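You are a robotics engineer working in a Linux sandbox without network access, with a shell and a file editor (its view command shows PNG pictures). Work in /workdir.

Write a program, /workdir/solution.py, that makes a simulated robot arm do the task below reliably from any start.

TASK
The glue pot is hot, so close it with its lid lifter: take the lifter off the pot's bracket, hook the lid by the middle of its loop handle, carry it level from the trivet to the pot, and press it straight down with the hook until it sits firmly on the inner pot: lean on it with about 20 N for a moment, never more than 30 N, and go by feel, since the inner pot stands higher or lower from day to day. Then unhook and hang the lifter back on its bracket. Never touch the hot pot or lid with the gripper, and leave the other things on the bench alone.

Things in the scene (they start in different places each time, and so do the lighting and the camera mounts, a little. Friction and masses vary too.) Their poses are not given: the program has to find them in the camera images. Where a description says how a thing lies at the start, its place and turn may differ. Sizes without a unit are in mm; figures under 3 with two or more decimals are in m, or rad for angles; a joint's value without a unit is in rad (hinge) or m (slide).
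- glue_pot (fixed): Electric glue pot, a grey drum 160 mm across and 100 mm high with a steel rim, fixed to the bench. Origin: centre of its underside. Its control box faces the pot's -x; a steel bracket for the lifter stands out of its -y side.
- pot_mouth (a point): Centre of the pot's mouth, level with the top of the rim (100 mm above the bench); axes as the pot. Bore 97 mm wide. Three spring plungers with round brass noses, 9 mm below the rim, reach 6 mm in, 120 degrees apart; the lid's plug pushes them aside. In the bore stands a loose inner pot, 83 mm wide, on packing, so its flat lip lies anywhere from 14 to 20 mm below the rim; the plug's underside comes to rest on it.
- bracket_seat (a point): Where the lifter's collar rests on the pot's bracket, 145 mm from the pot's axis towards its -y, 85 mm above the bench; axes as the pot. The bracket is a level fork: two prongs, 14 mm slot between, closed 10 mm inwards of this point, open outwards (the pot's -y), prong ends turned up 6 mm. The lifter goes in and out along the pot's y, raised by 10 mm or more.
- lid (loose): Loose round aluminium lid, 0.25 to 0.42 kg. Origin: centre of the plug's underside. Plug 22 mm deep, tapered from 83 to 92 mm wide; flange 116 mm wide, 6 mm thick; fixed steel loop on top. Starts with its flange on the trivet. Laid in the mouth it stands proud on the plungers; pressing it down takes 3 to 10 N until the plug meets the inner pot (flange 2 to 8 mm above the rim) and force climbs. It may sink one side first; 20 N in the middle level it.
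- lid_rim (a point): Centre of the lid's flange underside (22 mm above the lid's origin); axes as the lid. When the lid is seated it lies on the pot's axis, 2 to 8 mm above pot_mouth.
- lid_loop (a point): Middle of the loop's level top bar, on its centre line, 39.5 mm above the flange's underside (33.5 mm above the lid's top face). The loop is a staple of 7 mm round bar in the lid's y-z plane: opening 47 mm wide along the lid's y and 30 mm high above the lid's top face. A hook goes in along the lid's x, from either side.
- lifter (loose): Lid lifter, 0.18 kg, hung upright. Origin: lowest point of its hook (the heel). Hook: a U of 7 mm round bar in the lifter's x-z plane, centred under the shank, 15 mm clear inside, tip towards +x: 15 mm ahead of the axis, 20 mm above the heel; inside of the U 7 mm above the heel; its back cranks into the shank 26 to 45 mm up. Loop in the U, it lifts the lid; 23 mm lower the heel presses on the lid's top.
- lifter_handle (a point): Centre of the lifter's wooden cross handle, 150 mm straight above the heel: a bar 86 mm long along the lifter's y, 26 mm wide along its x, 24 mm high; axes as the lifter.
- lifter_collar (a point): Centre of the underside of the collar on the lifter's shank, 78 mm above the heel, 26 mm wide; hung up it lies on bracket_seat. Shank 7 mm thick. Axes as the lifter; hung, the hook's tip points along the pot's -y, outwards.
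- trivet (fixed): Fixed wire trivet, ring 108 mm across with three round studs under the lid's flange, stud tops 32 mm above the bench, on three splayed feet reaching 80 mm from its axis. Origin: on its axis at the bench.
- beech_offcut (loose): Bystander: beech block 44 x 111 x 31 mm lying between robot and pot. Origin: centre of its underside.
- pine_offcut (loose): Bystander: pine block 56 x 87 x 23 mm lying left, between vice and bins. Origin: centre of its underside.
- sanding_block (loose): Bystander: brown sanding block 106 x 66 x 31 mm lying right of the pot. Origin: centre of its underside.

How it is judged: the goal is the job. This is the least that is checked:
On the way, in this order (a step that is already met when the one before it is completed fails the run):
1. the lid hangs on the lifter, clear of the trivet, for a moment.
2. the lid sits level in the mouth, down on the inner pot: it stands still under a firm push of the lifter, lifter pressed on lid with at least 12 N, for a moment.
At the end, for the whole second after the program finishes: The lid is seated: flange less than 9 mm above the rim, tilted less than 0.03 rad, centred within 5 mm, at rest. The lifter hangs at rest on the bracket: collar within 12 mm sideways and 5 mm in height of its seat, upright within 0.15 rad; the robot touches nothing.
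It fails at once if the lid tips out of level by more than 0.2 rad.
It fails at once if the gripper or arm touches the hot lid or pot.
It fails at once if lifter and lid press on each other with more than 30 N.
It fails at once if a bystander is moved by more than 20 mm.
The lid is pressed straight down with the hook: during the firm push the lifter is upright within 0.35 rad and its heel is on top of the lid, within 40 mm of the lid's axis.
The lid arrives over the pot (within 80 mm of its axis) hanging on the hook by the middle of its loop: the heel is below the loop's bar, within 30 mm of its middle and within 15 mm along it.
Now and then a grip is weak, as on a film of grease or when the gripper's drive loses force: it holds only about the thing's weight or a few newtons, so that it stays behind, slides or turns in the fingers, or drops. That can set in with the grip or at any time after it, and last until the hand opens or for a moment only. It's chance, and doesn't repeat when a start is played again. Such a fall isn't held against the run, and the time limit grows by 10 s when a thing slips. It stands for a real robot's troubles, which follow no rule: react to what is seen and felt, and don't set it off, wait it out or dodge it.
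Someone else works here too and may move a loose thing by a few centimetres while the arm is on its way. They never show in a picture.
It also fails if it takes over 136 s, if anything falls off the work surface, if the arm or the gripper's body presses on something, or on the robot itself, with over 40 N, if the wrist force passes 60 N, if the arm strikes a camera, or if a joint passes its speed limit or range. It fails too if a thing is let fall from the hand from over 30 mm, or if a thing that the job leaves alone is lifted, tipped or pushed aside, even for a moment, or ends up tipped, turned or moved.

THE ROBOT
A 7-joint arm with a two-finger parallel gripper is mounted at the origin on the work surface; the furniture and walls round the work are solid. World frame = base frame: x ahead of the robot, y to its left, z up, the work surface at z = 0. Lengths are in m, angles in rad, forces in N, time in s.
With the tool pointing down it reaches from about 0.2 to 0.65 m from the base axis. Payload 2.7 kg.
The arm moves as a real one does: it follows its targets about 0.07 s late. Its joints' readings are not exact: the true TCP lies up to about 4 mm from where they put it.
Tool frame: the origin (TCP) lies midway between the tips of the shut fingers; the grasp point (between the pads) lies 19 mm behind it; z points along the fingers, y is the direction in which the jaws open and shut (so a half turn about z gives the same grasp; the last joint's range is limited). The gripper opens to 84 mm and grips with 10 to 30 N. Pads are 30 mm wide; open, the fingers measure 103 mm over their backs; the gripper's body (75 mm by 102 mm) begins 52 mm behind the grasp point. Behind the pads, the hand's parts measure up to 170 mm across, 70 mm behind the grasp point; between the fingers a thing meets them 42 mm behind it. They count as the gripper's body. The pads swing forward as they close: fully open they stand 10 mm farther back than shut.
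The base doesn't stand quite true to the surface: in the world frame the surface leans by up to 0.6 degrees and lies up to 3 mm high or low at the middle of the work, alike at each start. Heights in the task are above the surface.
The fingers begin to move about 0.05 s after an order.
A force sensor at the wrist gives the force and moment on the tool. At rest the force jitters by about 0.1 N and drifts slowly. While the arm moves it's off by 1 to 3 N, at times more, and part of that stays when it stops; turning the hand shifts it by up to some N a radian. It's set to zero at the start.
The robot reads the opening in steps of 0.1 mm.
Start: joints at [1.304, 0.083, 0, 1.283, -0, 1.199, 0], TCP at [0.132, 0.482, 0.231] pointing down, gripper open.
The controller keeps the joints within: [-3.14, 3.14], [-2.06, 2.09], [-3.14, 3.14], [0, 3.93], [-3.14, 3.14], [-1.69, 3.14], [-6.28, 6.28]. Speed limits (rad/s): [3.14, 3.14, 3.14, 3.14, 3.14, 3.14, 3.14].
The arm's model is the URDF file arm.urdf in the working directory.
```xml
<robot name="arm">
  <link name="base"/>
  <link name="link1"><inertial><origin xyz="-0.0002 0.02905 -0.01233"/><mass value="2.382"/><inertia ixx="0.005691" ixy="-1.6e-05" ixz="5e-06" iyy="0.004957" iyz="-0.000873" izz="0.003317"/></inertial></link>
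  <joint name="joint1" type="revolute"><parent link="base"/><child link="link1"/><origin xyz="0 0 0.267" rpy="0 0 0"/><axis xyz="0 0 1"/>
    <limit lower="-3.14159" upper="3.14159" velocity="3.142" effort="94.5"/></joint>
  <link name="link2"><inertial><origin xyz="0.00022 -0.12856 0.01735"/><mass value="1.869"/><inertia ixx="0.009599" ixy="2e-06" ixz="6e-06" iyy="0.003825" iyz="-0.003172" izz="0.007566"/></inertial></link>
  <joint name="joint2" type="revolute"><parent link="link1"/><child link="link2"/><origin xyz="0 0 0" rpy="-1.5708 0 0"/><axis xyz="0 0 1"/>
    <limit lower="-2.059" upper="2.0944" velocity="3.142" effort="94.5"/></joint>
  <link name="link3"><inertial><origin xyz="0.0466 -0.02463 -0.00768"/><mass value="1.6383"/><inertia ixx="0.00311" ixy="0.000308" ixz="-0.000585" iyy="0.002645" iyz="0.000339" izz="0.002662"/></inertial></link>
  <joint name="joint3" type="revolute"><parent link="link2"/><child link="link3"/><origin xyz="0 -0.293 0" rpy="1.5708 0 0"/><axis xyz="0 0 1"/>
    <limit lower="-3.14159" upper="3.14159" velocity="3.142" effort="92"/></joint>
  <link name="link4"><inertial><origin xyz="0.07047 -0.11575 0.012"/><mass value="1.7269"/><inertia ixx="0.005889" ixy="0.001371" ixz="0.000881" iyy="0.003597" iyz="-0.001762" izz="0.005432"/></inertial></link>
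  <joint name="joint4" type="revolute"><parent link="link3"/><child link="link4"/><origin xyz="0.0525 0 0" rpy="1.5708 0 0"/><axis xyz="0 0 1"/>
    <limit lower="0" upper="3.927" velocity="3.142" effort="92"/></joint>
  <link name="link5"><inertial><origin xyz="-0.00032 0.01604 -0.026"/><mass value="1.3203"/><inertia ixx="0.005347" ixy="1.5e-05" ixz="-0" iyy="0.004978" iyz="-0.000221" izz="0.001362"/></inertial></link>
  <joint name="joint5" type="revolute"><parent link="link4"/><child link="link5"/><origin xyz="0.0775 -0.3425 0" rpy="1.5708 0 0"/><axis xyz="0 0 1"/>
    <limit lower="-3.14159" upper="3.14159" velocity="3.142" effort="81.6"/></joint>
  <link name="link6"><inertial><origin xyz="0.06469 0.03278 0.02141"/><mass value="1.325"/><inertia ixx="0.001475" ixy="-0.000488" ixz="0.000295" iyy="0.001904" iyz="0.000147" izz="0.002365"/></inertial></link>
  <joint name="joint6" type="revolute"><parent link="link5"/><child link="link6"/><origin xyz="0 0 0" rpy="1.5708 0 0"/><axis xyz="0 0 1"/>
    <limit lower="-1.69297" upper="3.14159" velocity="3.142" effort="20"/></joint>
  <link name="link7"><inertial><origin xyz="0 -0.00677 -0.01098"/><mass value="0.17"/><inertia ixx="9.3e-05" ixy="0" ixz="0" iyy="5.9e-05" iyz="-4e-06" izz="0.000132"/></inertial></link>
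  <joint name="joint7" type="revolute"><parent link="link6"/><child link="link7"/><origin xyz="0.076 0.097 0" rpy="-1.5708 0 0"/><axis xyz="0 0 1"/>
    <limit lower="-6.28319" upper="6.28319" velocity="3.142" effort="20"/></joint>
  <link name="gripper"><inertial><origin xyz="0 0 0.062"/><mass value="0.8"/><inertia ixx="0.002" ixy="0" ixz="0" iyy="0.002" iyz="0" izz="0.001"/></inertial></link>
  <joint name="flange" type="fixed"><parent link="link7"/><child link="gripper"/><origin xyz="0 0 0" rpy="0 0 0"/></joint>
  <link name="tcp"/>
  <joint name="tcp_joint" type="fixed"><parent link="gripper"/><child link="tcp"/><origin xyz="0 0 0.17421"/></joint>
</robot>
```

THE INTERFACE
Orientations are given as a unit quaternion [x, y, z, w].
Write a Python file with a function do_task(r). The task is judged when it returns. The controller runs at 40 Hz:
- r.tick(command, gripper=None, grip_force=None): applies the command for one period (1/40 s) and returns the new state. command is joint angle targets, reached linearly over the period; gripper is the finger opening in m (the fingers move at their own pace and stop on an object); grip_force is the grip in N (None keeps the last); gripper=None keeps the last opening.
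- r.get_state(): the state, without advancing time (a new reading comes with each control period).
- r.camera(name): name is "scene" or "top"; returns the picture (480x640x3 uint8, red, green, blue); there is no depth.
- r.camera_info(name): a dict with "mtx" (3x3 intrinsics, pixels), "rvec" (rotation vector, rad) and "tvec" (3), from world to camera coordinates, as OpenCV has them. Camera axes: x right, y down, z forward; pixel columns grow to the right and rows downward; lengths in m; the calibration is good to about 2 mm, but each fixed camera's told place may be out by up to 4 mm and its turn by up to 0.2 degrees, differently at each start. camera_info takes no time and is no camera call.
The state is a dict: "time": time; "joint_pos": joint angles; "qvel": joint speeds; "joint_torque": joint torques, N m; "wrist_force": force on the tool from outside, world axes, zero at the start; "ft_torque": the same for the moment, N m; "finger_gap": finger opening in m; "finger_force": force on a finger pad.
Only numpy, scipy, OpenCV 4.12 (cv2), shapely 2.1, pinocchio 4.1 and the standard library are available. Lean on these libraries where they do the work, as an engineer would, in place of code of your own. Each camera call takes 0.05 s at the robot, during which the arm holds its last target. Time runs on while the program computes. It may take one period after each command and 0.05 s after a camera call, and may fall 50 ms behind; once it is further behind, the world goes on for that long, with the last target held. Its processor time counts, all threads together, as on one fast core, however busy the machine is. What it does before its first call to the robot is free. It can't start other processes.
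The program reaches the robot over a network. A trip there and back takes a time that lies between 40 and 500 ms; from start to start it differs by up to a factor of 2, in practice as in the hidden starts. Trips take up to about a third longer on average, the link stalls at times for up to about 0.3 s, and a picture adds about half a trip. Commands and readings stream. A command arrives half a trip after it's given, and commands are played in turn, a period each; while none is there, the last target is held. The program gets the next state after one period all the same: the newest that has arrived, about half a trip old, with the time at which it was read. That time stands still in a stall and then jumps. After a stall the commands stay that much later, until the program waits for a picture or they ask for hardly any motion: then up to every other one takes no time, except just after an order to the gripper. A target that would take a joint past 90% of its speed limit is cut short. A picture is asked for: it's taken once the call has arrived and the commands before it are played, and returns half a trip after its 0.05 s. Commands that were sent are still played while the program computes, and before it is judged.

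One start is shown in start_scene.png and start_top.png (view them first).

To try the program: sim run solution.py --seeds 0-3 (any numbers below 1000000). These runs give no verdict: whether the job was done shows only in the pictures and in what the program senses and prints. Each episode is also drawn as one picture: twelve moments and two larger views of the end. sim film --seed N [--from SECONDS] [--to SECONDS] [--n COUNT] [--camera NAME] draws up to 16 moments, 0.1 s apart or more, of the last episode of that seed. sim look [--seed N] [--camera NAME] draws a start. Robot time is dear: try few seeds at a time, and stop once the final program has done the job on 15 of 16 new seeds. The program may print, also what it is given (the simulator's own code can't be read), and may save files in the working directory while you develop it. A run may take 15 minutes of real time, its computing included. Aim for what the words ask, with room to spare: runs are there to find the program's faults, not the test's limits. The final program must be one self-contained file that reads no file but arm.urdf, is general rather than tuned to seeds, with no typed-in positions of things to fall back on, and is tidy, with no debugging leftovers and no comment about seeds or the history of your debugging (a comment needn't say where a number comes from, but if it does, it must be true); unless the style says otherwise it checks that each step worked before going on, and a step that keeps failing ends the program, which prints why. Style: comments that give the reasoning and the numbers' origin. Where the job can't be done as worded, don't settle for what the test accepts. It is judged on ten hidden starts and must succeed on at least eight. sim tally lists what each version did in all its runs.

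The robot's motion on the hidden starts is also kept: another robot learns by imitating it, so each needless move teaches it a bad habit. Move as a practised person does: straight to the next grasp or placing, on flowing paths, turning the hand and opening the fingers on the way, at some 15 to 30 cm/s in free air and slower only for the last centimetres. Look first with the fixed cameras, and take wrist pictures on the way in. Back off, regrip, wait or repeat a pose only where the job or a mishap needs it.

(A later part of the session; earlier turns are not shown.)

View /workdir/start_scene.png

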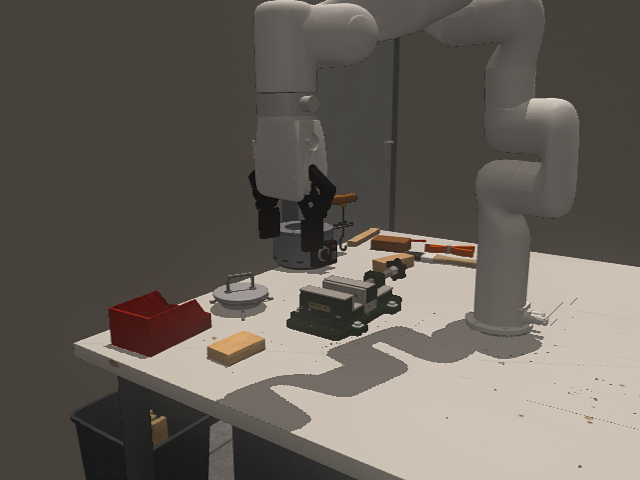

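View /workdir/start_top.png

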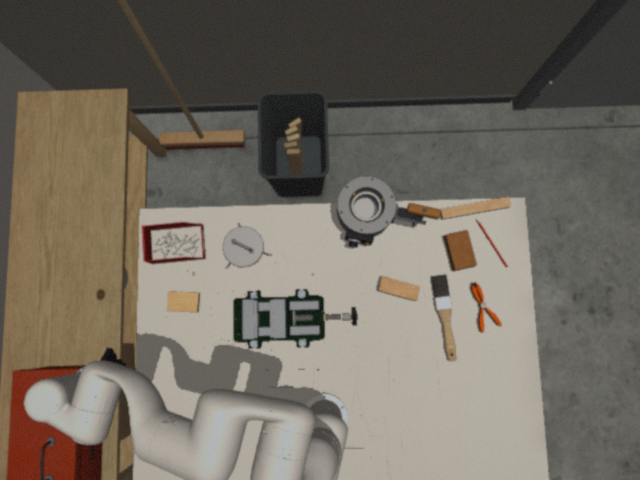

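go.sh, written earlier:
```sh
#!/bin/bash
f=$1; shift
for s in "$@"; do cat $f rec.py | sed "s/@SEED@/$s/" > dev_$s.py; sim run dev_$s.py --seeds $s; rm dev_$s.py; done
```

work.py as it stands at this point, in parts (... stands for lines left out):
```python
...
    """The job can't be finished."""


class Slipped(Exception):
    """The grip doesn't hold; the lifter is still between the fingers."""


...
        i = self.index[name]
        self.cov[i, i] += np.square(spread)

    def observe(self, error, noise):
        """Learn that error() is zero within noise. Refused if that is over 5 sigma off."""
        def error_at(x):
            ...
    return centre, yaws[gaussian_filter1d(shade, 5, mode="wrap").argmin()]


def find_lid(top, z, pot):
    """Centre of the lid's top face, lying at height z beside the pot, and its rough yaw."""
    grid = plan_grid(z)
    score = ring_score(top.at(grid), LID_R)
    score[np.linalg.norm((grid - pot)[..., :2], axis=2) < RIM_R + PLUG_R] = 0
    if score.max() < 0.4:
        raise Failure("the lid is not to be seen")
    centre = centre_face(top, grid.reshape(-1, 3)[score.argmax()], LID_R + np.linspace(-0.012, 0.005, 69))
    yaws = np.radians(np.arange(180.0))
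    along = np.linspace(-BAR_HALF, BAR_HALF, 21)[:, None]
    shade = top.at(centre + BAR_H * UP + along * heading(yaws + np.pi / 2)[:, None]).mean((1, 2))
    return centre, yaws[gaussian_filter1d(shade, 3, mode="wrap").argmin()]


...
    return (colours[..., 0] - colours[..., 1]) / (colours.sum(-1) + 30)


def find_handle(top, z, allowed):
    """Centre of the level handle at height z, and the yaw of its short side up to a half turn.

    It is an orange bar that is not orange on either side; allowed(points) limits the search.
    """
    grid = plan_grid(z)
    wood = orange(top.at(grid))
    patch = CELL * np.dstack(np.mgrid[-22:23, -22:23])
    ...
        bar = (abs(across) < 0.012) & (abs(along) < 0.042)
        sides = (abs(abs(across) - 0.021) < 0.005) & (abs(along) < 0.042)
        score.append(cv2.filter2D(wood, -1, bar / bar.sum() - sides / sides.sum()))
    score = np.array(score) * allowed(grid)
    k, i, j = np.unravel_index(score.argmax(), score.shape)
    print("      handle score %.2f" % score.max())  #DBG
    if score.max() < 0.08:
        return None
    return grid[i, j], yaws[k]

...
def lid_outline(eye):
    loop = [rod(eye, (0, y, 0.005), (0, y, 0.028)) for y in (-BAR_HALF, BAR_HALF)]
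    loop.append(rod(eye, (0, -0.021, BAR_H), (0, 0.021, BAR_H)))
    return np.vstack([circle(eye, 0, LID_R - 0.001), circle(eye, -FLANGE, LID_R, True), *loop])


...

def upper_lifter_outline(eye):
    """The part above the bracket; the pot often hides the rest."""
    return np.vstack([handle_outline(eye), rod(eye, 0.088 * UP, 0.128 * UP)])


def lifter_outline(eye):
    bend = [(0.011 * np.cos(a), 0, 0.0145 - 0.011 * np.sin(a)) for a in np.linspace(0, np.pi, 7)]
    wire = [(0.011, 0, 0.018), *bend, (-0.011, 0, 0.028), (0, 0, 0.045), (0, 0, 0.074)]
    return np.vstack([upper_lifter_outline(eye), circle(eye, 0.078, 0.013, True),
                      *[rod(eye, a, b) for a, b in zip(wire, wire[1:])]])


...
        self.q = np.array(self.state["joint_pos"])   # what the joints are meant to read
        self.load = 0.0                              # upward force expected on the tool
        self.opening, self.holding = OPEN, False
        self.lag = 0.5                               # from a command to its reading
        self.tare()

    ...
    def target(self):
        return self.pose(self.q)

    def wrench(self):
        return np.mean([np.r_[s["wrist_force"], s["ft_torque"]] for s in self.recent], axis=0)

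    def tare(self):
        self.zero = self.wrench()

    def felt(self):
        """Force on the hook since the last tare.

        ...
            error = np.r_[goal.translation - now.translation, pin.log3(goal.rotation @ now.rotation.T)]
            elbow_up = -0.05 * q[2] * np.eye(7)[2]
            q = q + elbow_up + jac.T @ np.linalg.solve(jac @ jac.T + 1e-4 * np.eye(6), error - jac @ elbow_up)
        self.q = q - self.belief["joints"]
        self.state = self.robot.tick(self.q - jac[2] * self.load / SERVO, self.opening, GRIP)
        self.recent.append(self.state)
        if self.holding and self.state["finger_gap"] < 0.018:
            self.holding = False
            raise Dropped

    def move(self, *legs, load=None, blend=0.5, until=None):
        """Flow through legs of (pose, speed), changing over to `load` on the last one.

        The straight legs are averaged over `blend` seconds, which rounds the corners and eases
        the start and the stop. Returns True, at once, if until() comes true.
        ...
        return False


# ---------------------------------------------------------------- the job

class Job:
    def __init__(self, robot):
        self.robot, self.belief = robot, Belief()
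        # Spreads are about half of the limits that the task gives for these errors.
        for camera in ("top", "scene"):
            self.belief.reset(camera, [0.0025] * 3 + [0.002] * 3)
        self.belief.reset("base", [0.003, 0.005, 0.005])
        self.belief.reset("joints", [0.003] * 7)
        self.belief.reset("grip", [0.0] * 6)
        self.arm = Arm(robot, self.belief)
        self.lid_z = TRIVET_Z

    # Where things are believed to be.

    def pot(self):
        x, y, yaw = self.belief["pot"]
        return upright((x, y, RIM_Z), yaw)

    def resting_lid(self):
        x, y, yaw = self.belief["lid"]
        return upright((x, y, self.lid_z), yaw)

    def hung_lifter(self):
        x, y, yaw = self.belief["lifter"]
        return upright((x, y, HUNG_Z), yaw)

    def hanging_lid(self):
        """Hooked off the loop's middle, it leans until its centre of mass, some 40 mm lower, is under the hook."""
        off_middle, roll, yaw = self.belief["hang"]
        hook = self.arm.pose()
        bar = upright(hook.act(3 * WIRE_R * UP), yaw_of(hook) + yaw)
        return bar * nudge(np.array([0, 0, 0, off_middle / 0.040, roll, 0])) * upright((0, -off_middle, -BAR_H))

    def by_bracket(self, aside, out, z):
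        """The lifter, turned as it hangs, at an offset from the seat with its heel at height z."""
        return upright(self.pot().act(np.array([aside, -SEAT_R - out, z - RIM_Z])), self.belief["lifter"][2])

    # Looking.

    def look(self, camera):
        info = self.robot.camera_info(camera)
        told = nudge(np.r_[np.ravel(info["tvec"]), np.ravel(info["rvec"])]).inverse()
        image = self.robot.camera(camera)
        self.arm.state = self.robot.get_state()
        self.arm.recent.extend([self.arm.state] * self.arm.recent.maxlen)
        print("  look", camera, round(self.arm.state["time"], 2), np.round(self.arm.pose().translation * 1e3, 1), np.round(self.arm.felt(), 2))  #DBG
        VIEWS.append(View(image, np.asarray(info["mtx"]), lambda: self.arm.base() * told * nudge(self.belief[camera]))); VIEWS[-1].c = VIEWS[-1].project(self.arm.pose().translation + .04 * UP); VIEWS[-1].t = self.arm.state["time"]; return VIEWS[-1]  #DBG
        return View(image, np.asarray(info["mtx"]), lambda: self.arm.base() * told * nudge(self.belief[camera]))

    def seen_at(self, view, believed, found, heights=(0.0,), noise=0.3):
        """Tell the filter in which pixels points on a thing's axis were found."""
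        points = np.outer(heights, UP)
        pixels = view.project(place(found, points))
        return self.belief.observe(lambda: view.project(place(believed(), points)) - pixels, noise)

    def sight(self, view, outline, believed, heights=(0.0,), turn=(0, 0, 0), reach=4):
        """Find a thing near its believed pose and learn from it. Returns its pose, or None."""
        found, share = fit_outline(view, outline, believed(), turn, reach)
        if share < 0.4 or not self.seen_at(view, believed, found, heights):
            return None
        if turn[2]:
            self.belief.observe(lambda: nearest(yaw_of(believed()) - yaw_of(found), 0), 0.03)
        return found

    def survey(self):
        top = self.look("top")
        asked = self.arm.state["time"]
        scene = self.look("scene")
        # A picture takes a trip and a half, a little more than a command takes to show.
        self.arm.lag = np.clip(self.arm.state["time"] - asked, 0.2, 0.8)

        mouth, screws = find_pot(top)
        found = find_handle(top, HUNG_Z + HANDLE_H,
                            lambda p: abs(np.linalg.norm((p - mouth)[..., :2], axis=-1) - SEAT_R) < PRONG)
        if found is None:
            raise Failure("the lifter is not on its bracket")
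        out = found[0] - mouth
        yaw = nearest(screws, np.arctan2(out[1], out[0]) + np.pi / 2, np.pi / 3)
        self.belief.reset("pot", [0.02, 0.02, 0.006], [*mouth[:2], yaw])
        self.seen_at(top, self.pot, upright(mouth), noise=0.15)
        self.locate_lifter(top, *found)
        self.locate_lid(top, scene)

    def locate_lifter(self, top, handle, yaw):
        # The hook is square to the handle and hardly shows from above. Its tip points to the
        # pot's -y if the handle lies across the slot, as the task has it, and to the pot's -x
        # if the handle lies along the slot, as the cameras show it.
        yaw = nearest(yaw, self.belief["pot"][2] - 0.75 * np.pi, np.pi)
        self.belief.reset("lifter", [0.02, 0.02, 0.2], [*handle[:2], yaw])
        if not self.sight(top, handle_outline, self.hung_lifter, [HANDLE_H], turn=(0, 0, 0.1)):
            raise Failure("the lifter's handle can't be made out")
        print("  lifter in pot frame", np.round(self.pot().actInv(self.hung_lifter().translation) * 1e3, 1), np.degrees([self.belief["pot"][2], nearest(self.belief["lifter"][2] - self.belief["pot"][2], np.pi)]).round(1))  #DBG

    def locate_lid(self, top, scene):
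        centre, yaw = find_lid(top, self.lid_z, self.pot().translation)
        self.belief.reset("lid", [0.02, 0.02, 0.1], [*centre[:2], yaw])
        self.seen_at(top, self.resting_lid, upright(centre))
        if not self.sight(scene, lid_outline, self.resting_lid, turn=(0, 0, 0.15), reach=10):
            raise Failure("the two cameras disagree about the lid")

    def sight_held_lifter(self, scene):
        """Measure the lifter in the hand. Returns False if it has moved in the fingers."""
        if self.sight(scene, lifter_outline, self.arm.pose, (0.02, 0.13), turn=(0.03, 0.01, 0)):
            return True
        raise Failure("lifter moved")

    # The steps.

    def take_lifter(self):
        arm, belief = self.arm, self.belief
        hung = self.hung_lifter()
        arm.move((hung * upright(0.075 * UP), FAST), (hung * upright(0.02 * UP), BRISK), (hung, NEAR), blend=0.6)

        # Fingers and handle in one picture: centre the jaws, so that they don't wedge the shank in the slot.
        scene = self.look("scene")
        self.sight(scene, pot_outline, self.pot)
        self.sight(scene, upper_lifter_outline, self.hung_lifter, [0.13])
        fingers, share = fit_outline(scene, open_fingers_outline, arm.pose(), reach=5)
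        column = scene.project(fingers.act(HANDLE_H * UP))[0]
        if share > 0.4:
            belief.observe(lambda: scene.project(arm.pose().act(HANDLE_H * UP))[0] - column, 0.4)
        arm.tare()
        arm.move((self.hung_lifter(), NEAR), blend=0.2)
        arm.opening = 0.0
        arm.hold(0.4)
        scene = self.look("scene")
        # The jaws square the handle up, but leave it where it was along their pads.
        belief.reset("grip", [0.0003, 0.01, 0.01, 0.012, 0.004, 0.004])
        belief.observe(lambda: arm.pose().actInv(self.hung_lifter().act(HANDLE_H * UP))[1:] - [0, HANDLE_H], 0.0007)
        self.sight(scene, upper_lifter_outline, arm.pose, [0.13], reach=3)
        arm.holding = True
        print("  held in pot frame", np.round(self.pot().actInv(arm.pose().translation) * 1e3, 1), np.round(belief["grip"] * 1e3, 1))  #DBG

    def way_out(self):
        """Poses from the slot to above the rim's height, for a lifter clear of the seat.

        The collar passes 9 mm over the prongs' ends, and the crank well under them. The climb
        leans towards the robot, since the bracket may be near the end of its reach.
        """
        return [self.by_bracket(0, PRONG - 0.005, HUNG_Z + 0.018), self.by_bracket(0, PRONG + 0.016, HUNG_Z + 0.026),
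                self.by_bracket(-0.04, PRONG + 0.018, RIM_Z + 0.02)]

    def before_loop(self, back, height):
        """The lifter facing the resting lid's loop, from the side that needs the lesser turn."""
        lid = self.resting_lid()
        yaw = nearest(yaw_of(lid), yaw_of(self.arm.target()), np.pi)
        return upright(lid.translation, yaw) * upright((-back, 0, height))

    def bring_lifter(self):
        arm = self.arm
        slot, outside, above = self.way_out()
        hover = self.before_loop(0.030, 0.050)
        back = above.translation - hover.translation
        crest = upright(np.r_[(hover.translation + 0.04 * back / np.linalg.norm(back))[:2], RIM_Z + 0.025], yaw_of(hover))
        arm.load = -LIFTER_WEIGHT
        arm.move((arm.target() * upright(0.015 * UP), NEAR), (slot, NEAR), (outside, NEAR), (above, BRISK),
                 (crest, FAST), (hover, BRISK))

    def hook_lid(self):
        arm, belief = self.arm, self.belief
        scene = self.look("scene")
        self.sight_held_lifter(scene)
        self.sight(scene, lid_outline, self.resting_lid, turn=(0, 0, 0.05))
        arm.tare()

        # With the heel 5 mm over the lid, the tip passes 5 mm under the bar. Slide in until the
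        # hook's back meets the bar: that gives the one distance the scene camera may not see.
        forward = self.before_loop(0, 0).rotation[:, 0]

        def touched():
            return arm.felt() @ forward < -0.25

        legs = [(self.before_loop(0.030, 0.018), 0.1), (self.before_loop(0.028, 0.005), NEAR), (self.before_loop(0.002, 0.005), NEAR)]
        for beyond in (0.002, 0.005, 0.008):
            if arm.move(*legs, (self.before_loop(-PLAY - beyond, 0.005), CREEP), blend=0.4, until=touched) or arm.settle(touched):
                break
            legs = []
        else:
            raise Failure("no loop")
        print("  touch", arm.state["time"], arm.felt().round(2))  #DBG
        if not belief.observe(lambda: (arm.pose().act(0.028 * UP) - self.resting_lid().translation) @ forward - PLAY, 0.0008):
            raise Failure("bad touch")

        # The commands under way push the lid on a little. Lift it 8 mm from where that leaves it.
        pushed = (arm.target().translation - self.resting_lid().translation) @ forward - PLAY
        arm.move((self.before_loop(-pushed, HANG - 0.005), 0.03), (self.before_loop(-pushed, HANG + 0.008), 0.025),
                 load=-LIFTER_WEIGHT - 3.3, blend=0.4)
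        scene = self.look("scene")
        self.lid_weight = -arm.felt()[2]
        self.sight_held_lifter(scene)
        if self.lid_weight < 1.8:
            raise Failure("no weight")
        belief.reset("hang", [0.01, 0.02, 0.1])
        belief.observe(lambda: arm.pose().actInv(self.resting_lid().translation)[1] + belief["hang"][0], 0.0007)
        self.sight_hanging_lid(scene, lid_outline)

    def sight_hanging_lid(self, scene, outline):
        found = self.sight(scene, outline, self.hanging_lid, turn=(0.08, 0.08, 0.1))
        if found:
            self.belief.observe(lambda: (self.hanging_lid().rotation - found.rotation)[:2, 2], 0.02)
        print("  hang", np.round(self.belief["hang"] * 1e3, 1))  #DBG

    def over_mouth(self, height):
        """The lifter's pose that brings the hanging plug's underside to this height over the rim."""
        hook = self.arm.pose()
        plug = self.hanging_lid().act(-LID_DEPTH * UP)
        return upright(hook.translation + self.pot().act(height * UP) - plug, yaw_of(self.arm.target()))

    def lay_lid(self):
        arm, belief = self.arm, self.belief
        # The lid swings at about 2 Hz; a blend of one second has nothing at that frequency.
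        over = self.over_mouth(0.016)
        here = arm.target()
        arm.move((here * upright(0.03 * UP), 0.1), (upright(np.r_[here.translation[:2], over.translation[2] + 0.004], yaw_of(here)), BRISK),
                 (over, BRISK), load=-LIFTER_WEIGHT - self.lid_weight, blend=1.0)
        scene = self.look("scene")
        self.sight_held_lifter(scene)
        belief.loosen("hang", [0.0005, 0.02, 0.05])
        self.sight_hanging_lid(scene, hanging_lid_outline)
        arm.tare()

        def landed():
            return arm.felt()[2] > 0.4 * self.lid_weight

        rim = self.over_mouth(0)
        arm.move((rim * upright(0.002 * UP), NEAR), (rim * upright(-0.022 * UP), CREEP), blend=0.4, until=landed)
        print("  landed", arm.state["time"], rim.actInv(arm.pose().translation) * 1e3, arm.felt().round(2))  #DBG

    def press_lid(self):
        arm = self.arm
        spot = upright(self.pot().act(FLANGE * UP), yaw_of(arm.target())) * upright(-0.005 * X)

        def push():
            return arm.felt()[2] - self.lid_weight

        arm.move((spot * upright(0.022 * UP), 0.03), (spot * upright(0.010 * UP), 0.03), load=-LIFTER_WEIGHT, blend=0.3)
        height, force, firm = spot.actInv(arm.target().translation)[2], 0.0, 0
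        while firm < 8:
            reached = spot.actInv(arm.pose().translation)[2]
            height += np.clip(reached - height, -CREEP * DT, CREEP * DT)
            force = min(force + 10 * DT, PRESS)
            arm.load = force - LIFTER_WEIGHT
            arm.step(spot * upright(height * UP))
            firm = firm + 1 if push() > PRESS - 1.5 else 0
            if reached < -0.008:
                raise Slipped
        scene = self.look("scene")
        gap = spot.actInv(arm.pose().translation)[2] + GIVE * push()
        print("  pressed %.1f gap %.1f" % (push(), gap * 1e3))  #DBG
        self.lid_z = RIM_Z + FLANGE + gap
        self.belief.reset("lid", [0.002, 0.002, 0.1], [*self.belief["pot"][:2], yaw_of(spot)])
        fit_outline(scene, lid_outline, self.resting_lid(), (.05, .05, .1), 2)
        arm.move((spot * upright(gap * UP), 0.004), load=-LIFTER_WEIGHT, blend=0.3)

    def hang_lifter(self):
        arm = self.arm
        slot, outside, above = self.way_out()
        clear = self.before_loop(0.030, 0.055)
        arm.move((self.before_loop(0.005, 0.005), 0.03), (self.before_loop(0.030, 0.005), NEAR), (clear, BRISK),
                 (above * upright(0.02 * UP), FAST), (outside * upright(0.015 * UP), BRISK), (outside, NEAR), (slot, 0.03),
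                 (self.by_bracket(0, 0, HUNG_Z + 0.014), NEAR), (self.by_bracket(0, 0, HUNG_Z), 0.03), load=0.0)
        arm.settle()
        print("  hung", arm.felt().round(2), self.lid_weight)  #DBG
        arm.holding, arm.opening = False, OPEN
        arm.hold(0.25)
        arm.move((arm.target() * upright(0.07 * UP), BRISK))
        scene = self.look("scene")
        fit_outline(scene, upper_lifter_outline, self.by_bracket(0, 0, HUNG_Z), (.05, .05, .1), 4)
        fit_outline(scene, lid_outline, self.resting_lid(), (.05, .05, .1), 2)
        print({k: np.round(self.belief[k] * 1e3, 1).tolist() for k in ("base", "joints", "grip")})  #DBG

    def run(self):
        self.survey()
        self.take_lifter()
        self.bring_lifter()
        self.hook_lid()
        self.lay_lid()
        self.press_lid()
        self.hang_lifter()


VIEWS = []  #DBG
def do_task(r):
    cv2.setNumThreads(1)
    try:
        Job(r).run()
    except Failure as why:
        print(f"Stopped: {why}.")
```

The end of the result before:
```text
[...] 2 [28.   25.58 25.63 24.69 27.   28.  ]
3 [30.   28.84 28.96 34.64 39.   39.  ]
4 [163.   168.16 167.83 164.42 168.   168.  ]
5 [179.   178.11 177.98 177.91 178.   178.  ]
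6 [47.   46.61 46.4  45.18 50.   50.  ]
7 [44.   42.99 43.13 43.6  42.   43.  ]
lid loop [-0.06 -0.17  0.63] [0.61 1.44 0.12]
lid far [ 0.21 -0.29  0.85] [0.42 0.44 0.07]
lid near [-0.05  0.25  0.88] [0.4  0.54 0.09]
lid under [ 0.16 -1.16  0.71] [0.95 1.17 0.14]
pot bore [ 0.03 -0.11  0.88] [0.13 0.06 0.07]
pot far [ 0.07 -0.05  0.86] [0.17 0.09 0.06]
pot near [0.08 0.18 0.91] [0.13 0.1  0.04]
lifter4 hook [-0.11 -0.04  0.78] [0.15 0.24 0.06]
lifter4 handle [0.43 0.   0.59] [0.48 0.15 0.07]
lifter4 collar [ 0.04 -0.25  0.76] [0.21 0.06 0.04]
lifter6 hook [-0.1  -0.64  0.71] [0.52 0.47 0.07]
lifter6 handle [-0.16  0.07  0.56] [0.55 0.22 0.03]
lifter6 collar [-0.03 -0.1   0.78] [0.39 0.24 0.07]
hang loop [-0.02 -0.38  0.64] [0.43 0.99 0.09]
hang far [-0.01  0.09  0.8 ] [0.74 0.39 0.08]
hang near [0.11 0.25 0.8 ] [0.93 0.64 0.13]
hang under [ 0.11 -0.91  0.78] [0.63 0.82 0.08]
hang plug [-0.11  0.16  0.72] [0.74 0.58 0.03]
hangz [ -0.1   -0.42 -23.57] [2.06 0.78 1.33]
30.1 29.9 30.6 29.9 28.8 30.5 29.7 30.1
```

```bash
cd /workdir; python3 - <<'E'
s=open('work.py').read()
def rep(a,b):
    global s
    assert s.count(a)==1,a
    s=s.replace(a,b)
rep("circle(eye, 0, LID_R - 0.001), circle(eye, -FLANGE, LID_R, True), *loop])","circle(eye, -0.0005, LID_R - 0.0005), *loop])   # the edge is rounded")
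rep('''    along = np.linspace(-BAR_HALF, BAR_HALF, 21)[:, None]
    shade = top.at(centre + BAR_H * UP + along * heading(yaws + np.pi / 2)[:, None]).mean((1, 2))
''','''    bar = centre + np.linspace(-BAR_HALF, BAR_HALF, 21)[:, None] * heading(yaws + np.pi / 2)[:, None]
    # The loop's bar and its two feet are darker than the face.
    shade = top.at(bar + BAR_H * UP).mean((1, 2)) + top.at(bar[:, [0, -1]]).mean((1, 2))
''')
rep('''        self.lag = 0.5 ''','''        self.home = self.target()
        self.lag = 0.5 ''')
rep('''            raise Dropped

''','''            raise Dropped
        if np.linalg.norm(self.wrench()[:3]) > 35:
            raise Failure("the arm has run into something")

''')
rep('''    def tare(self):
        self.zero = self.wrench()
''','''    def tare(self):
        """Zero the readings; meant for an arm at rest that touches nothing."""
        self.zero = self.wrench()
''')
s=s[:s.index("# ---------------------------------------------------------------- the job")]+'''# ---------------------------------------------------------------- the job

class Job:
    def __init__(self, robot):
        self.robot, self.belief = robot, Belief()
        # Spreads are about half of the limits that the task gives for these errors.
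        for camera in ("top", "scene"):
            self.belief.reset(camera, [0.0025] * 3 + [0.002] * 3)
        self.belief.reset("base", [0.003, 0.006, 0.006])
        self.belief.reset("joints", [0.003] * 7)
        self.belief.reset("grip", [0.0] * 6)
        self.arm = Arm(robot, self.belief)
        self.hooked = self.laid = self.pressed = False
        self.lid_weight = 3.3   # mid-range until it is weighed

    # Where things are believed to be.

    def pot(self):
        x, y, yaw = self.belief["pot"]
        return upright((x, y, RIM_Z), yaw)

    def resting_lid(self):
        return upright(self.belief["lid"][:3], self.belief["lid"][3])

    def hung_lifter(self):
        x, y, yaw = self.belief["lifter"]
        return upright((x, y, HUNG_Z), yaw)

    def hanging_lid(self):
        """The lid leans on the hook until its centre of mass, some 40 mm lower, is under it."""
        off_middle, roll, yaw = self.belief["hang"]
        hook = self.arm.pose()
        bar = upright(hook.act(3 * WIRE_R * UP), yaw_of(hook) + yaw)
        lean = nudge(np.array([0, 0, 0, off_middle / 0.040, roll, 0]))
        return bar * lean * upright((0, -off_middle, -BAR_H))

    def by_bracket(self, aside, out, z):
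        """The lifter, turned as it was found, at an offset from the seat with its heel at height z."""
        return self.pot() * upright((aside, -SEAT_R - out, z - RIM_Z), self.hung_turn)

    def by_loop(self, back, height):
        """The lifter facing the resting lid's loop, from the side that needs the lesser turn."""
        lid = self.resting_lid()
        yaw = nearest(yaw_of(lid), yaw_of(self.arm.target()), np.pi)
        return upright(lid.translation, yaw) * upright((-back, 0, height))

    def way_out(self):
        """The lifter at the slot's mouth, just outside it, and above the height of the rim.

        The collar passes well over the prongs' ends and the crank under them; outside, the heel
        is higher than the 31 mm blocks on the bench. The climb leans towards the robot, since
        the bracket may be near the end of its reach.
        """
        return (self.by_bracket(0, PRONG - 0.005, HUNG_Z + 0.018),
                self.by_bracket(0, PRONG + 0.016, HUNG_Z + 0.026),
                self.by_bracket(-0.04, PRONG + 0.018, RIM_Z + 0.02))

    # Looking.

    def look(self, camera):
        """A picture with the arm at rest. It waits for the commands, so the readings are fresh too."""
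        info = self.robot.camera_info(camera)
        told = nudge(np.r_[np.ravel(info["tvec"]), np.ravel(info["rvec"])]).inverse()
        view = View(self.robot.camera(camera), np.asarray(info["mtx"]),
                    lambda: self.arm.base() * told * nudge(self.belief[camera]))
        self.arm.refresh()
        print("  look", camera, round(self.arm.state["time"], 2), np.round(self.arm.pose().translation * 1e3, 1), np.round(self.arm.felt(), 2), round(self.arm.state["finger_force"], 1))  #DBG
        VIEWS.append(view); view.c = view.project(self.arm.pose().translation + .04 * UP); view.t = self.arm.state["time"]  #DBG
        return view

    def seen_at(self, view, believed, found, heights=(0.0,), noise=0.35):
        """Tell the filter in which pixels points on a thing's axis were found."""
        points = np.outer(heights, UP)
        pixels = view.project(place(found, points))
        return self.belief.observe(lambda: view.project(place(believed(), points)) - pixels, noise)

    def sight(self, view, outline, believed, heights=(0.0,), turn=(0, 0, 0), reach=4, guesses=(0 * UP,)):
        """Find a thing near its believed pose and learn from it. Returns its pose, or None.

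        `guesses` are the turns, about the last of the heights, from which the fit is started.
        """
        pivot = upright(heights[-1] * UP)
        starts = [believed() * pivot * nudge(np.r_[0, 0, 0, guess]) * pivot.inverse() for guess in guesses]
        found, share = max((fit_outline(view, outline, start, turn, reach) for start in starts),
                           key=lambda fit: fit[1])
        if share < SEEN or not self.seen_at(view, believed, found, heights):
            return None
        if turn[2]:
            self.belief.observe(lambda: nearest(yaw_of(believed()) - yaw_of(found), 0), 0.05)
        return found

    def survey(self):
        top = self.look("top")
        asked = self.arm.state["time"]
        scene = self.look("scene")
        # A picture takes a trip and a half, a little more than a command takes to show.
        self.arm.lag = np.clip(self.arm.state["time"] - asked, 0.2, 0.8)

        mouth, screws = find_pot(top)
        handle = find_handle(top, mouth)
        out = handle[0] - mouth
        yaw = nearest(screws, np.arctan2(out[1], out[0]) + np.pi / 2, np.pi / 3)
        self.belief.reset("pot", [0.02, 0.02, 0.006], [*mouth[:2], yaw])
        self.seen_at(top, self.pot, upright(mouth), noise=0.15)
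        # The hook is square to the handle and hardly shows from above. Its tip points to the
        # pot's -y if the handle lies across the slot, as the task has it, and to the pot's -x
        # if the handle lies along the slot, as the cameras show it: start half-way between.
        self.hung_turn = -0.75 * np.pi
        self.locate_lifter(top, *handle)
        self.hung_turn = self.belief["lifter"][2] - yaw
        self.locate_lid(top, scene, height_spread=0.0005)

    def locate_lifter(self, top, handle, yaw):
        yaw = nearest(yaw, self.belief["pot"][2] + self.hung_turn, np.pi)
        self.belief.reset("lifter", [0.02, 0.02, 0.5], [*handle[:2], yaw])
        if not self.sight(top, handle_outline, self.hung_lifter, [HANDLE_H], turn=(0, 0, 0.1)):
            raise Failure("the lifter's handle can't be made out")
        print("  lifter in pot frame", np.round(self.pot().actInv(self.hung_lifter().translation) * 1e3, 1), np.degrees([self.belief["pot"][2], nearest(self.belief["lifter"][2] - self.belief["pot"][2], np.pi)]).round(1))  #DBG

    def locate_lid(self, top, scene, height_spread):
        centre, yaw = find_lid(top, self.pot().translation)
        self.belief.reset("lid", [0.02, 0.02, height_spread, 0.1], [*centre, yaw])
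        self.seen_at(top, self.resting_lid, upright(centre), noise=0.25)
        if not self.sight(scene, lid_outline, self.resting_lid, turn=(0, 0, 0.1), reach=10,
                          guesses=np.outer([0, -0.1, 0.1], UP)):
            raise Failure("the two cameras disagree about the lid")

    def stand_back(self):
        """After a mishap, take the arm out of the top camera's way and look."""
        here = self.arm.target()
        self.arm.move((upright((*here.translation[:2], RIM_Z + 0.02), yaw_of(here)), BRISK),
                      (self.arm.home * upright(0.08 * UP), FAST))
        return self.look("top")

    def measure_grip(self, scene, outline=lifter_outline, heights=(0.02, 0.14)):
        """Measure the lifter in the hand. Returns how far its heel has slipped since last time."""
        arm, belief = self.arm, self.belief
        belief.loosen("grip", [0, 0.0002, 0.0004, 0.002, 0, 0])   # it creeps a little under load
        if self.sight(scene, outline, arm.pose, heights, turn=(0.03, 0.01, 0), reach=10):
            return 0.0
        # Between the pads it can slide two ways and turn about the jaws' axis.
        before = arm.pose()
        belief.loosen("grip", [0, 0.004, 0.02, 0.2, 0, 0])
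        found = self.sight(scene, outline, arm.pose, heights, turn=(0.06, 0.01, 0), reach=14,
                           guesses=np.outer(np.linspace(-0.4, 0.4, 11), X))
        if not found:
            raise Failure("the lifter can't be made out in the hand")
        belief.observe(lambda: pin.log3(found.rotation.T @ arm.pose().rotation)[0], 0.03)
        print("  regauged", np.round(belief["grip"] * 1e3, 1))  #DBG
        return np.linalg.norm(arm.pose().translation - before.translation)

    def sight_hanging_lid(self, scene, outline):
        found = self.sight(scene, outline, self.hanging_lid, turn=(0.06, 0.06, 0.05),
                           guesses=np.outer([0, -0.1, 0.1], X))
        if found:
            self.belief.observe(lambda: (self.hanging_lid().rotation - found.rotation)[:2, 2], 0.02)
        print("  hang", np.round(self.belief["hang"] * 1e3, 1))  #DBG

    def lid_lies_level(self, scene):
        """Whether the lid in the mouth looks level; one that rides on a plunger leans 0.1 rad or more."""
        found = self.sight(scene, lid_outline, self.resting_lid, turn=(0.06, 0.06, 0.05), reach=2)
        print("  level?", found and round(tilt_of(found), 3), np.round(self.pot().actInv(self.resting_lid().translation) * 1e3 - 6 * UP, 1))  #DBG
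        return found is not None and tilt_of(found) < 0.05

    # The steps.

    def take_lifter(self):
        """Grip the handle and lift the collar off its seat."""
        arm, belief = self.arm, self.belief
        from_afar = True
        for _ in range(4):
            hung = self.hung_lifter()
            if from_afar and np.linalg.norm(arm.target().translation - hung.translation) > 0.03:
                arm.move((hung * upright(0.075 * UP), FAST), (hung * upright(0.02 * UP), BRISK), (hung, NEAR),
                         blend=0.6)
            scene = self.look("scene")
            self.sight(scene, pot_outline, self.pot)
            if not self.sight(scene, upper_lifter_outline, self.hung_lifter, [0.14]):
                print("The lifter is not where it was; looking again.")
                top = self.stand_back()
                self.locate_lifter(top, *find_handle(top, self.pot().translation))
                continue

            # Centre the jaws on the handle, so that they don't wedge the shank in the slot.
            fingers, share = fit_outline(scene, open_fingers_outline, arm.pose(), reach=5)
            column = scene.project(fingers.act(HANDLE_H * UP))[0]
            if share > SEEN:
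                belief.observe(lambda: scene.project(arm.pose().act(HANDLE_H * UP))[0] - column, 0.5)
            arm.tare()
            arm.opening = 0.0
            arm.move((self.hung_lifter(), NEAR), blend=0.15)
            arm.hold(0.25)

            # The jaws square the handle up, but leave it where it was along their pads.
            belief.reset("grip", [0.0003, 0.01, 0.01, 0.012, 0.004, 0.004])
            belief.observe(lambda: arm.target().actInv(self.hung_lifter().act(HANDLE_H * UP))[1:] - [0, HANDLE_H],
                           0.0008)
            seat = arm.target()
            arm.move((seat * upright(0.015 * UP), NEAR), load=-LIFTER_WEIGHT, blend=0.3)
            scene = self.look("scene")
            if (arm.grips() and arm.felt()[2] < -0.5 * LIFTER_WEIGHT
                    and self.sight(scene, upper_lifter_outline, arm.pose, [0.14], reach=7)):
                arm.holding = True
                print("  held in pot frame", np.round(self.pot().actInv(arm.pose().translation) * 1e3, 1), np.round(belief["grip"] * 1e3, 1), arm.felt().round(2))  #DBG
                return
            print("The lifter did not come up properly; gripping again.")
            arm.move((seat, NEAR), load=0.0, blend=0.3)
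            self.let_go()
        raise Failure("the lifter can't be taken off its bracket")

    def let_go(self):
        self.arm.holding, self.arm.opening = False, OPEN
        self.arm.hold(0.3)
        self.belief.reset("grip", [0.0] * 6)
        self.belief.loosen("lifter", [0.003, 0.003, 0.05])

    def bring_lifter(self):
        """Out of the slot and over the pot to just above the lid, where hook and loop are seen together."""
        arm = self.arm
        slot, outside, above = self.way_out()
        legs = [(slot, NEAR), (outside, NEAR), (above, BRISK)]
        for _ in range(3):
            hover = self.by_loop(STAND_OFF, 0.050)
            back = (legs[-1][0] if legs else arm.target()).translation - hover.translation
            crest = hover.translation + 0.05 * back / np.linalg.norm(back)
            crest[2] = max(RIM_Z + 0.025, hover.translation[2])
            arm.move(*legs, (upright(crest, yaw_of(hover)), FAST), (hover, BRISK))
            scene = self.look("scene")
            if self.measure_grip(scene) > SLIP or not arm.grips():
                raise Slipped
            if self.sight(scene, lid_outline, self.resting_lid, turn=(0, 0, 0.05)) or self.laid:
                arm.tare()
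                return
            print("The lid is not where it was; looking again.")
            self.locate_lid(self.stand_back(), self.look("scene"), height_spread=0.008)
            legs = []
        raise Failure("the lid is never where it was seen")

    def way_in(self):
        """Legs down to the lid and under the bar: heel and tip each have 5 mm to spare."""
        self.hooked = True
        return [(self.by_loop(STAND_OFF, 0.018), 0.1), (self.by_loop(STAND_OFF - 0.002, 0.005), NEAR),
                (self.by_loop(PRESS_BACK, 0.005), NEAR)]

    def hook_lid(self):
        """Slide in until the hook's back meets the bar: the scene camera may not see this distance."""
        arm, belief = self.arm, self.belief
        forward = self.by_loop(0, 0).rotation[:, 0]

        def touched():
            return arm.felt() @ forward < -0.25   # it takes about 0.7 N to slide the lid

        def past_bar(hook):
            return (hook.act(0.028 * UP) - self.resting_lid().translation) @ forward - PLAY

        legs = [*self.way_in(), (self.by_loop(0.001, 0.005), NEAR)]
        for beyond in (0.002, 0.005, 0.008):
            legs.append((self.by_loop(-PLAY - beyond, 0.005), CREEP))
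            if arm.move(*legs, blend=0.4, until=touched) or arm.settle(touched):
                print("  touch", arm.state["time"], arm.felt().round(2), "%.1f" % (past_bar(arm.pose()) * 1e3))  #DBG
                if not belief.observe(lambda: past_bar(arm.pose()), 0.0008):
                    break
                # The commands that are under way push the lid on a little.
                belief.shift("lid", np.r_[past_bar(arm.target()) * forward, 0])
                return
            legs = []
        belief.loosen("lid", [0.004, 0.004, 0.001, 0.1])
        raise Mishap("the hook did not meet the loop where it should")

    def lift_lid(self):
        """Lift the lid just clear, where it can't tip far, and see that it hangs level."""
        arm, belief = self.arm, self.belief
        for _ in range(3):
            belief.loosen("lid", [0.0005, 0.0005, 0, 0.02])
            arm.move((self.by_loop(0, HANG - 0.006), 0.03), (self.by_loop(0, HANG + 0.006), 0.025),
                     load=-LIFTER_WEIGHT - self.lid_weight, blend=0.4)
            scene = self.look("scene")
            if self.measure_grip(scene) > SLIP / 2 or not arm.grips():
                raise Slipped
            if -arm.felt()[2] < 1.8:   # the lightest lid weighs 2.45 N
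                raise Mishap("the lid did not come up")
            self.lid_weight = min(-arm.felt()[2], 4.2)
            belief.reset("hang", [0.01, 0.02, 0.1])
            belief.observe(lambda: arm.pose().actInv(self.resting_lid().translation)[1] + belief["hang"][0], 0.0005)
            self.sight_hanging_lid(scene, lid_outline)
            if tilt_of(self.hanging_lid()) < 0.07:
                return
            print("The lid hangs askew; setting it down to hook it nearer the middle.")
            arm.move((arm.target() * upright(-0.012 * UP), 0.025), load=-LIFTER_WEIGHT, blend=0.3)
        raise Failure("the lid won't hang level")

    def over_mouth(self, height):
        """The lifter's pose that brings the hanging plug's underside to this height over the rim."""
        hook, plug = self.arm.pose(), self.hanging_lid().act(-LID_DEPTH * UP)
        return upright(hook.translation + self.pot().act(height * UP) - plug, yaw_of(self.arm.target()))

    def carry_lid(self):
        here, over = self.arm.target(), self.over_mouth(0.016)
        crest = upright((*here.translation[:2], over.translation[2] + 0.004), yaw_of(here))
        # The lid swings at about 2 Hz; a blend of one second has nothing at that frequency.
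        self.arm.move((crest, 0.13), (over, BRISK), load=-LIFTER_WEIGHT - self.lid_weight, blend=1.0)

    def lay_lid(self):
        """Lower the plug between the plungers until they take the lid's weight."""
        arm, belief = self.arm, self.belief
        scene = self.look("scene")
        self.measure_grip(scene)   # slipped or not, the mouth is the nearest place to put the lid
        if -arm.felt()[2] < 0.5 * self.lid_weight:
            raise Failure("the lid is no longer on the hook")
        belief.loosen("hang", [0.0005, 0.02, 0.05])
        self.sight_hanging_lid(scene, hanging_lid_outline)

        def pushed_aside():
            return np.linalg.norm(arm.felt()[:2]) > 0.9

        def met():
            return -arm.felt()[2] < 0.55 * self.lid_weight or pushed_aside()

        legs = []
        for _ in range(4):
            rim = self.over_mouth(0)
            legs += [(rim * upright(0.003 * UP), NEAR), (rim * upright(-0.022 * UP), 0.01)]
            if not (arm.move(*legs, blend=0.4, until=met) or arm.settle(met)):
                raise Failure("nothing takes the lid's weight")
            print("  landed", arm.state["time"], (rim.actInv(arm.pose().translation) * 1e3).round(1), arm.felt().round(2), round(self.lid_weight, 2))  #DBG
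            # The taper meets the noses some 12 mm down; an edge that lands on one stops at about 5 mm.
            if rim.actInv(arm.pose().translation)[2] < -0.008 and not pushed_aside():
                self.laid = True
                belief.reset("lid", [0.001, 0.001, 0.003, 0.05],
                             [*self.pot().act((FLANGE + 0.009) * UP), yaw_of(self.hanging_lid())])
                return
            print("The plug has caught; raising it and giving way to the push.")
            aside = arm.felt()[:2]
            belief.shift("pot", np.r_[0.0025 * aside / max(np.linalg.norm(aside), 0.3), 0])
            legs = [(rim * upright(0.003 * UP), 0.03)]
        raise Failure("the plug won't go in between the plungers")

    def press_lid(self, legs):
        """Lean on the lid with the heel, and check that it has gone home. `legs` lead to just above it."""
        arm, belief = self.arm, self.belief
        arm.move(*legs, load=-LIFTER_WEIGHT, blend=0.3)
        # Above this pose, the heel's height is the gap between flange and rim.
        spot = upright(self.pot().act(FLANGE * UP), yaw_of(arm.target())) * upright(-PRESS_BACK * X)

        def heel():
            return spot.actInv(arm.pose().translation)[2]

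        # The arm is a spring. Each target lies as far below the height last read as the force
        # still missing needs, so the push can't overshoot however late the readings come.
        height, wanted = spot.actInv(arm.target().translation)[2], 0.0
        firm, deadline = deque(maxlen=12), arm.state["time"] + 10
        while len(firm) < firm.maxlen or np.ptp(firm) > 0.0002:
            wanted = min(wanted + 12 * DT, PRESS)
            push = arm.felt()[2]
            goal = heel() - (wanted - push) * arm.compliance
            load = arm.load + 0.3 * (push - LIFTER_WEIGHT - arm.load)
            goal += (load - push + LIFTER_WEIGHT) * arm.compliance
            height += (load - arm.load) * arm.compliance
            height += np.clip(goal - height, -CREEP * DT, CREEP * DT if push > PRESS else 0)
            arm.load = load
            arm.step(spot * upright(height * UP))
            if push > PRESS - 2:
                firm.append(heel())
            else:
                firm.clear()
            if heel() < -0.005 or arm.state["time"] > deadline:   # no lid sits this low
                break

        scene = self.look("scene")
        push = arm.felt()[2]
        touching = upright(arm.pose().translation + GIVE * push * UP, yaw_of(spot))
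        slip = self.measure_grip(scene) if heel() < -0.001 or len(firm) < firm.maxlen else 0.0
        gap = heel() + GIVE * push
        print("  pressed %.1f gap %.1f slip %.1f" % (push, gap * 1e3, slip * 1e3), arm.felt().round(1))  #DBG
        belief.observe(lambda: belief["lid"][2] - RIM_Z - FLANGE - gap, 0.0015)
        level = self.lid_lies_level(scene)
        arm.move((arm.target() * upright((touching.translation[2] - spot.translation[2] - height) * UP), 0.005),
                 load=-LIFTER_WEIGHT, blend=0.3)
        if slip > SLIP or push < PRESS - 4:
            raise Slipped
        self.pressed = level and gap < 0.0105   # 8 mm at most, and the measurement's error
        if self.pressed:
            print(f"Lid pressed home with {push:.0f} N; its flange is about {1000 * gap:.0f} mm above the rim.")

    def close_pot(self):
        self.bring_lifter()
        if self.laid:
            self.press_lid(self.way_in())
        else:
            self.hook_lid()
        for _ in range(3):
            if self.pressed:
                return
            if self.laid:
                print("The lid sits askew; lifting it to lay it again.")
            self.lift_lid()
            self.carry_lid()
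            self.lay_lid()
            self.press_lid([(self.by_loop(PRESS_BACK, 0.013), 0.03), (self.by_loop(PRESS_BACK, 0.001), 0.03)])
        if not self.pressed:
            raise Failure("the lid won't seat")

    def hang_lifter(self):
        """Back the hook out of the loop and hang the lifter on its bracket."""
        arm = self.arm
        _, outside, above = self.way_out()
        legs = []
        if self.hooked:
            legs = [(self.by_loop(PRESS_BACK, 0.005), 0.03), (self.by_loop(STAND_OFF, 0.005), NEAR)]
            self.hooked = False
        clear = self.by_loop(STAND_OFF, max(0.055, RIM_Z + 0.03 - self.belief["lid"][2]))
        arm.load = -LIFTER_WEIGHT
        arm.move(*legs, (clear, BRISK), (above * upright(0.02 * UP), FAST), (outside * upright(0.012 * UP), BRISK),
                 (outside, NEAR))

        def blocked():
            return np.linalg.norm(arm.felt()[:2]) > 3

        for _ in range(4):
            self.measure_grip(self.look("scene"), upper_lifter_outline, (0.085, 0.14))
            arm.tare()
            slot, outside, _ = self.way_out()
            seat = self.by_bracket(0, 0, HUNG_Z)
            if not (arm.move((outside, NEAR), (slot, 0.03), (seat * upright(0.014 * UP), NEAR), (seat, 0.03),
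                             load=0.0, blend=0.4, until=blocked) or arm.settle(blocked)):
                break
            print("The shank has met the bracket; backing out and giving way to the push.")
            across = self.pot().rotation[:, 0]
            self.belief.shift("pot", np.copysign(0.003, arm.felt() @ across) * across)
            arm.move((slot, NEAR), (outside, NEAR), load=-LIFTER_WEIGHT, blend=0.3)
        else:
            raise Failure("the lifter won't go into its bracket")

        # Let go only once the bracket carries the lifter.
        for _ in range(5):
            print("  hung", arm.felt().round(2))  #DBG
            if arm.felt()[2] > 0.5 * LIFTER_WEIGHT:
                self.belief.reset("lifter", [0, 0, 0], [*seat.translation[:2], yaw_of(seat)])
                print({k: np.round(self.belief[k] * 1e3, 1).tolist() for k in ("base", "joints", "grip")})  #DBG
                self.let_go()
                return
            arm.move((arm.target() * upright(-0.0015 * UP), CREEP), blend=0.2)
            arm.settle()
        raise Failure("the bracket does not take the lifter's weight")

    def withdraw(self):
        self.arm.move((self.arm.target() * upright(0.07 * UP), BRISK))
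        scene = self.look("scene")
        if not self.sight(scene, upper_lifter_outline, self.hung_lifter, [0.14]):
            raise Failure("the lifter is not seen on its bracket")
        if not self.lid_lies_level(scene):
            raise Failure("the lid is not seen level on the pot")
        print("The pot is closed and the lifter hangs on its bracket.")

    def run(self):
        self.survey()
        for _ in range(3):
            self.take_lifter()
            try:
                self.close_pot()
            except Mishap as what:
                # The bracket is the one place where the hand can open without the lifter toppling.
                print(f"Mishap: {what}; taking a fresh grip at the bracket.")
            self.hang_lifter()
            if self.pressed:
                self.withdraw()
                return
        raise Failure("three tries have gone wrong")


VIEWS = []  #DBG
def do_task(r):
    cv2.setNumThreads(1)   # all threads' time is charged to the robot
    try:
        Job(r).run()
    except Failure as why:
        print(f"Stopped: {why}.")
'''
s=s.replace("raise Slipped",'raise Mishap("the lifter slips in the fingers")')
rep('''class Slipped(Exception):
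    """The grip doesn't hold; the lifter is still between the fingers."""''','''class Mishap(Exception):
    """A step went wrong with the lifter still in the hand; the job can be taken up again."""''')
rep("        from_afar = True\n",""); rep("from_afar and ","")
rep("def find_lid(top, z, pot):","def find_lid(top, pot):"); rep("lying at height z beside","lying beside"); rep("    grid = plan_grid(z)\n    score = ring","    grid = plan_grid(TRIVET_Z)\n    score = ring")
rep('''def find_handle(top, z, allowed):
    """Centre of the level handle at height z, and the yaw of its short side up to a half turn.

    It is an orange bar that is not orange on either side; allowed(points) limits the search.
    """
    grid = plan_grid(z)''','''def find_handle(top, pot):
    """Centre of the hung lifter's handle, and the yaw of its short side up to a half turn.

    It is an orange bar, not orange on either side, as far from the pot's axis as the bracket.
    """
    grid = plan_grid(HUNG_Z + HANDLE_H)''')
rep("np.array(score) * allowed(grid)","np.array(score) * (abs(np.linalg.norm((grid - pot)[..., :2], axis=2) - SEAT_R) < PRONG)")
rep("    if score.max() < 0.08:\n        return None",'    if score.max() < 0.06:\n        raise Failure("the lifter is not on its bracket")')
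rep('''    def observe(self''','''    def shift(self, name, change):
        self.x[self.index[name]] += change

    def observe(self''')
rep('''   # m/s
''','''   # m/s
STAND_OFF = 0.030           # the hook's axis this far before the loop leaves 11 mm between tip and bar
PRESS_BACK = 0.005          # the heel presses this far off centre, or the crank would meet the bar
SLIP = 0.006                # a lifter that has moved this far in the fingers needs a fresh grip
SEEN = 0.42                 # least share of an outline that has to lie on edges
''')
rep('''    def wrench(self):''','''    def refresh(self):
        self.state = self.robot.get_state()
        self.recent.extend([self.state] * self.recent.maxlen)

    def grips(self):
        return abs(self.state["finger_gap"] - HANDLE_SIZE[0]) < 0.003 and self.state["finger_force"] > GRIP / 2

    def wrench(self):''')
rep('''        self.q = q - self.belief["joints"]
''','''        self.q = q - self.belief["joints"]
        self.compliance = np.sum(jac[2] ** 2 / SERVO)
''')
rep('''        self.home = self.target()
''','''        self.home = self.target()
        self.compliance = 0.0                        # the servos' vertical give, m / N
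''')
rep("return np.vstack([handle_outline(eye), rod(eye, 0.088 * UP, 0.128 * UP)])","return np.vstack([handle_outline(eye), rod(eye, 0.088 * UP, 0.128 * UP), circle(eye, 0.078, 0.013, True)])")
rep('''upper_lifter_outline(eye), circle(eye, 0.078, 0.013, True),
                      *''',"upper_lifter_outline(eye), *")
open('work.py','w').write(s)
E
cat > many.sh <<'E'
f=$1; shift; for s in "$@"; do ./go.sh $f $s > data/out_$s.txt; grep -v -E "obs|fit|look |drawn|1 run|printed|handle score|lifter in pot" data/out_$s.txt | sed 's/(forces.*limit)//'; done
E
bash many.sh work.py 8 9 10 11
```

```text
seed 8: ran (36.13 s, 0.26 s of it while the program computed)
  peaks : {'wrist_N': 20.23, 'joint_speed': 0.27}
      held in pot frame [  -2.9 -143.8  -77.8] [ 0.   2.  -0.1  0.4 -0.  -0. ] [-0.03 -0.01 -1.71]
      touch 14.0083 [0.31 0.3  0.13] -1.8
      hang [ 0.6  7.8 -2.3]
      hang [ 1.5 -5.8  4.5]
      landed 22.2417 [ -0.    0.2 -11.8] [ 0.   -0.05 -1.42] 2.93
      pressed 18.5 gap 3.7 slip 0.0 [ 1.9 -0.2 18.5]
      level? 0.007 [-1.7 -1.1  2.9]
    Lid pressed home with 19 N; its flange is about 4 mm above the rim.
      hung [-0.24  0.09  2.43]
    {'base': [0.5, 5.8, -1.3], 'joints': [1.2, 1.0, 1.2, -0.4, 1.1, -0.3, -0.0], 'grip': [-0.1, 4.6, -1.0, 3.7, 0.3, 0.0]}
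      level? 0.023 [-1.4 -0.3  2.9]
    The pot is closed and the lifter hangs on its bracket.
seed 9: ran (38.88 s, 0.28 s of it while the program computed)
  peaks : {'wrist_N': 18.97, 'joint_speed': 0.4}
      held in pot frame [  -1.3 -143.8  -77.7] [ 0.   0.8  0.2  0.2 -0.  -0. ] [-0.04  0.07 -1.88]
      touch 15.35 [ 0.43 -0.09 -0.4 ] 1.6
      hang [  0.6   2.7 -15.7]
      hang [ 0.8  6.7 -9.3]
      landed 24.4667 [ -0.4  -0.  -11.9] [-0.01  0.04 -1.43] 2.96
      pressed 19.3 gap 8.6 slip 0.0 [ 0.7 -0.1 19.3]
      level? 0.017 [-0.5  0.2  7.5]
    Lid pressed home with 19 N; its flange is about 9 mm above the rim.
      hung [-0.3   0.16  2.7 ]
    {'base': [1.6, 7.0, -1.8], 'joints': [1.1, 1.1, 0.6, -1.3, 0.4, 1.0, 0.0], 'grip': [-0.0, 2.0, 1.7, 1.6, 1.6, -0.0]}
      level? 0.01 [-0.3  0.2  7.5]
    The pot is closed and the lifter hangs on its bracket.
seed 10: ran (38.83 s, 0.2 s of it while the program computed)
  peaks : {'wrist_N': 19.45, 'joint_speed': 0.31}
      held in pot frame [  -1.7 -145.9  -77.8] [ 0.   1.4  0.1  0.3 -0.  -0. ] [ 0.    0.04 -1.79]
      touch 15.0333 [ 0.58  0.07 -0.4 ] -0.2
      hang [ 0.1 -1.3  4.3]
      hang [0.  5.2 7.3]
      landed 23.975 [ -0.4   0.2 -11.6] [-0.   -0.18 -1.89] 3.58
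      pressed 18.3 gap 5.3 slip 0.0 [ 1.9 -0.4 18.3]
      level? 0.026 [-0.5 -0.2  5.1]
    Lid pressed home with 18 N; its flange is about 5 mm above the rim.
      hung [-0.33  0.17  3.19]
    {'base': [0.8, 6.0, -0.2], 'joints': [1.2, 1.2, 1.1, -1.1, 1.2, -0.0, 0.0], 'grip': [-0.0, 2.6, 1.4, -8.3, 1.9, 0.0]}
      level? 0.007 [-0.8 -0.   4.8]
    The pot is closed and the lifter hangs on its bracket.
seed 11: ran (38.08 s, 0.23 s of it while the program computed)
  peaks : {'wrist_N': 18.49, 'joint_speed': 0.27}
      held in pot frame [  -1.5 -145.3  -77.7] [ 0.   1.3 -0.3  0.3 -0.  -0. ] [ 0.69 -0.27 -1.95]
      touch 14.7917 [0.36 0.2  0.24] -0.3
      hang [ -0.7  -5.5 -14.4]
      hang [-0.6 -7.3 24.4]
      landed 23.7 [ -0.2   0.2 -12.6] [-0.11 -0.09 -1.19] 2.79
      pressed 18.9 gap 7.6 slip 0.0 [ 1.4  0.3 18.9]
      level? 0.038 [1.1 3.8 7.1]
    Lid pressed home with 19 N; its flange is about 8 mm above the rim.
      hung [-0.25  0.12  1.84]
    {'base': [1.7, 2.9, -6.7], 'joints': [-1.2, 1.2, -1.0, -2.4, 2.6, 0.6, 0.0], 'grip': [0.0, 3.6, -2.3, -18.6, 5.4, -0.0]}
      level? 0.022 [0.2 2.7 6.8]
    The pot is closed and the lifter hangs on its bracket.
```

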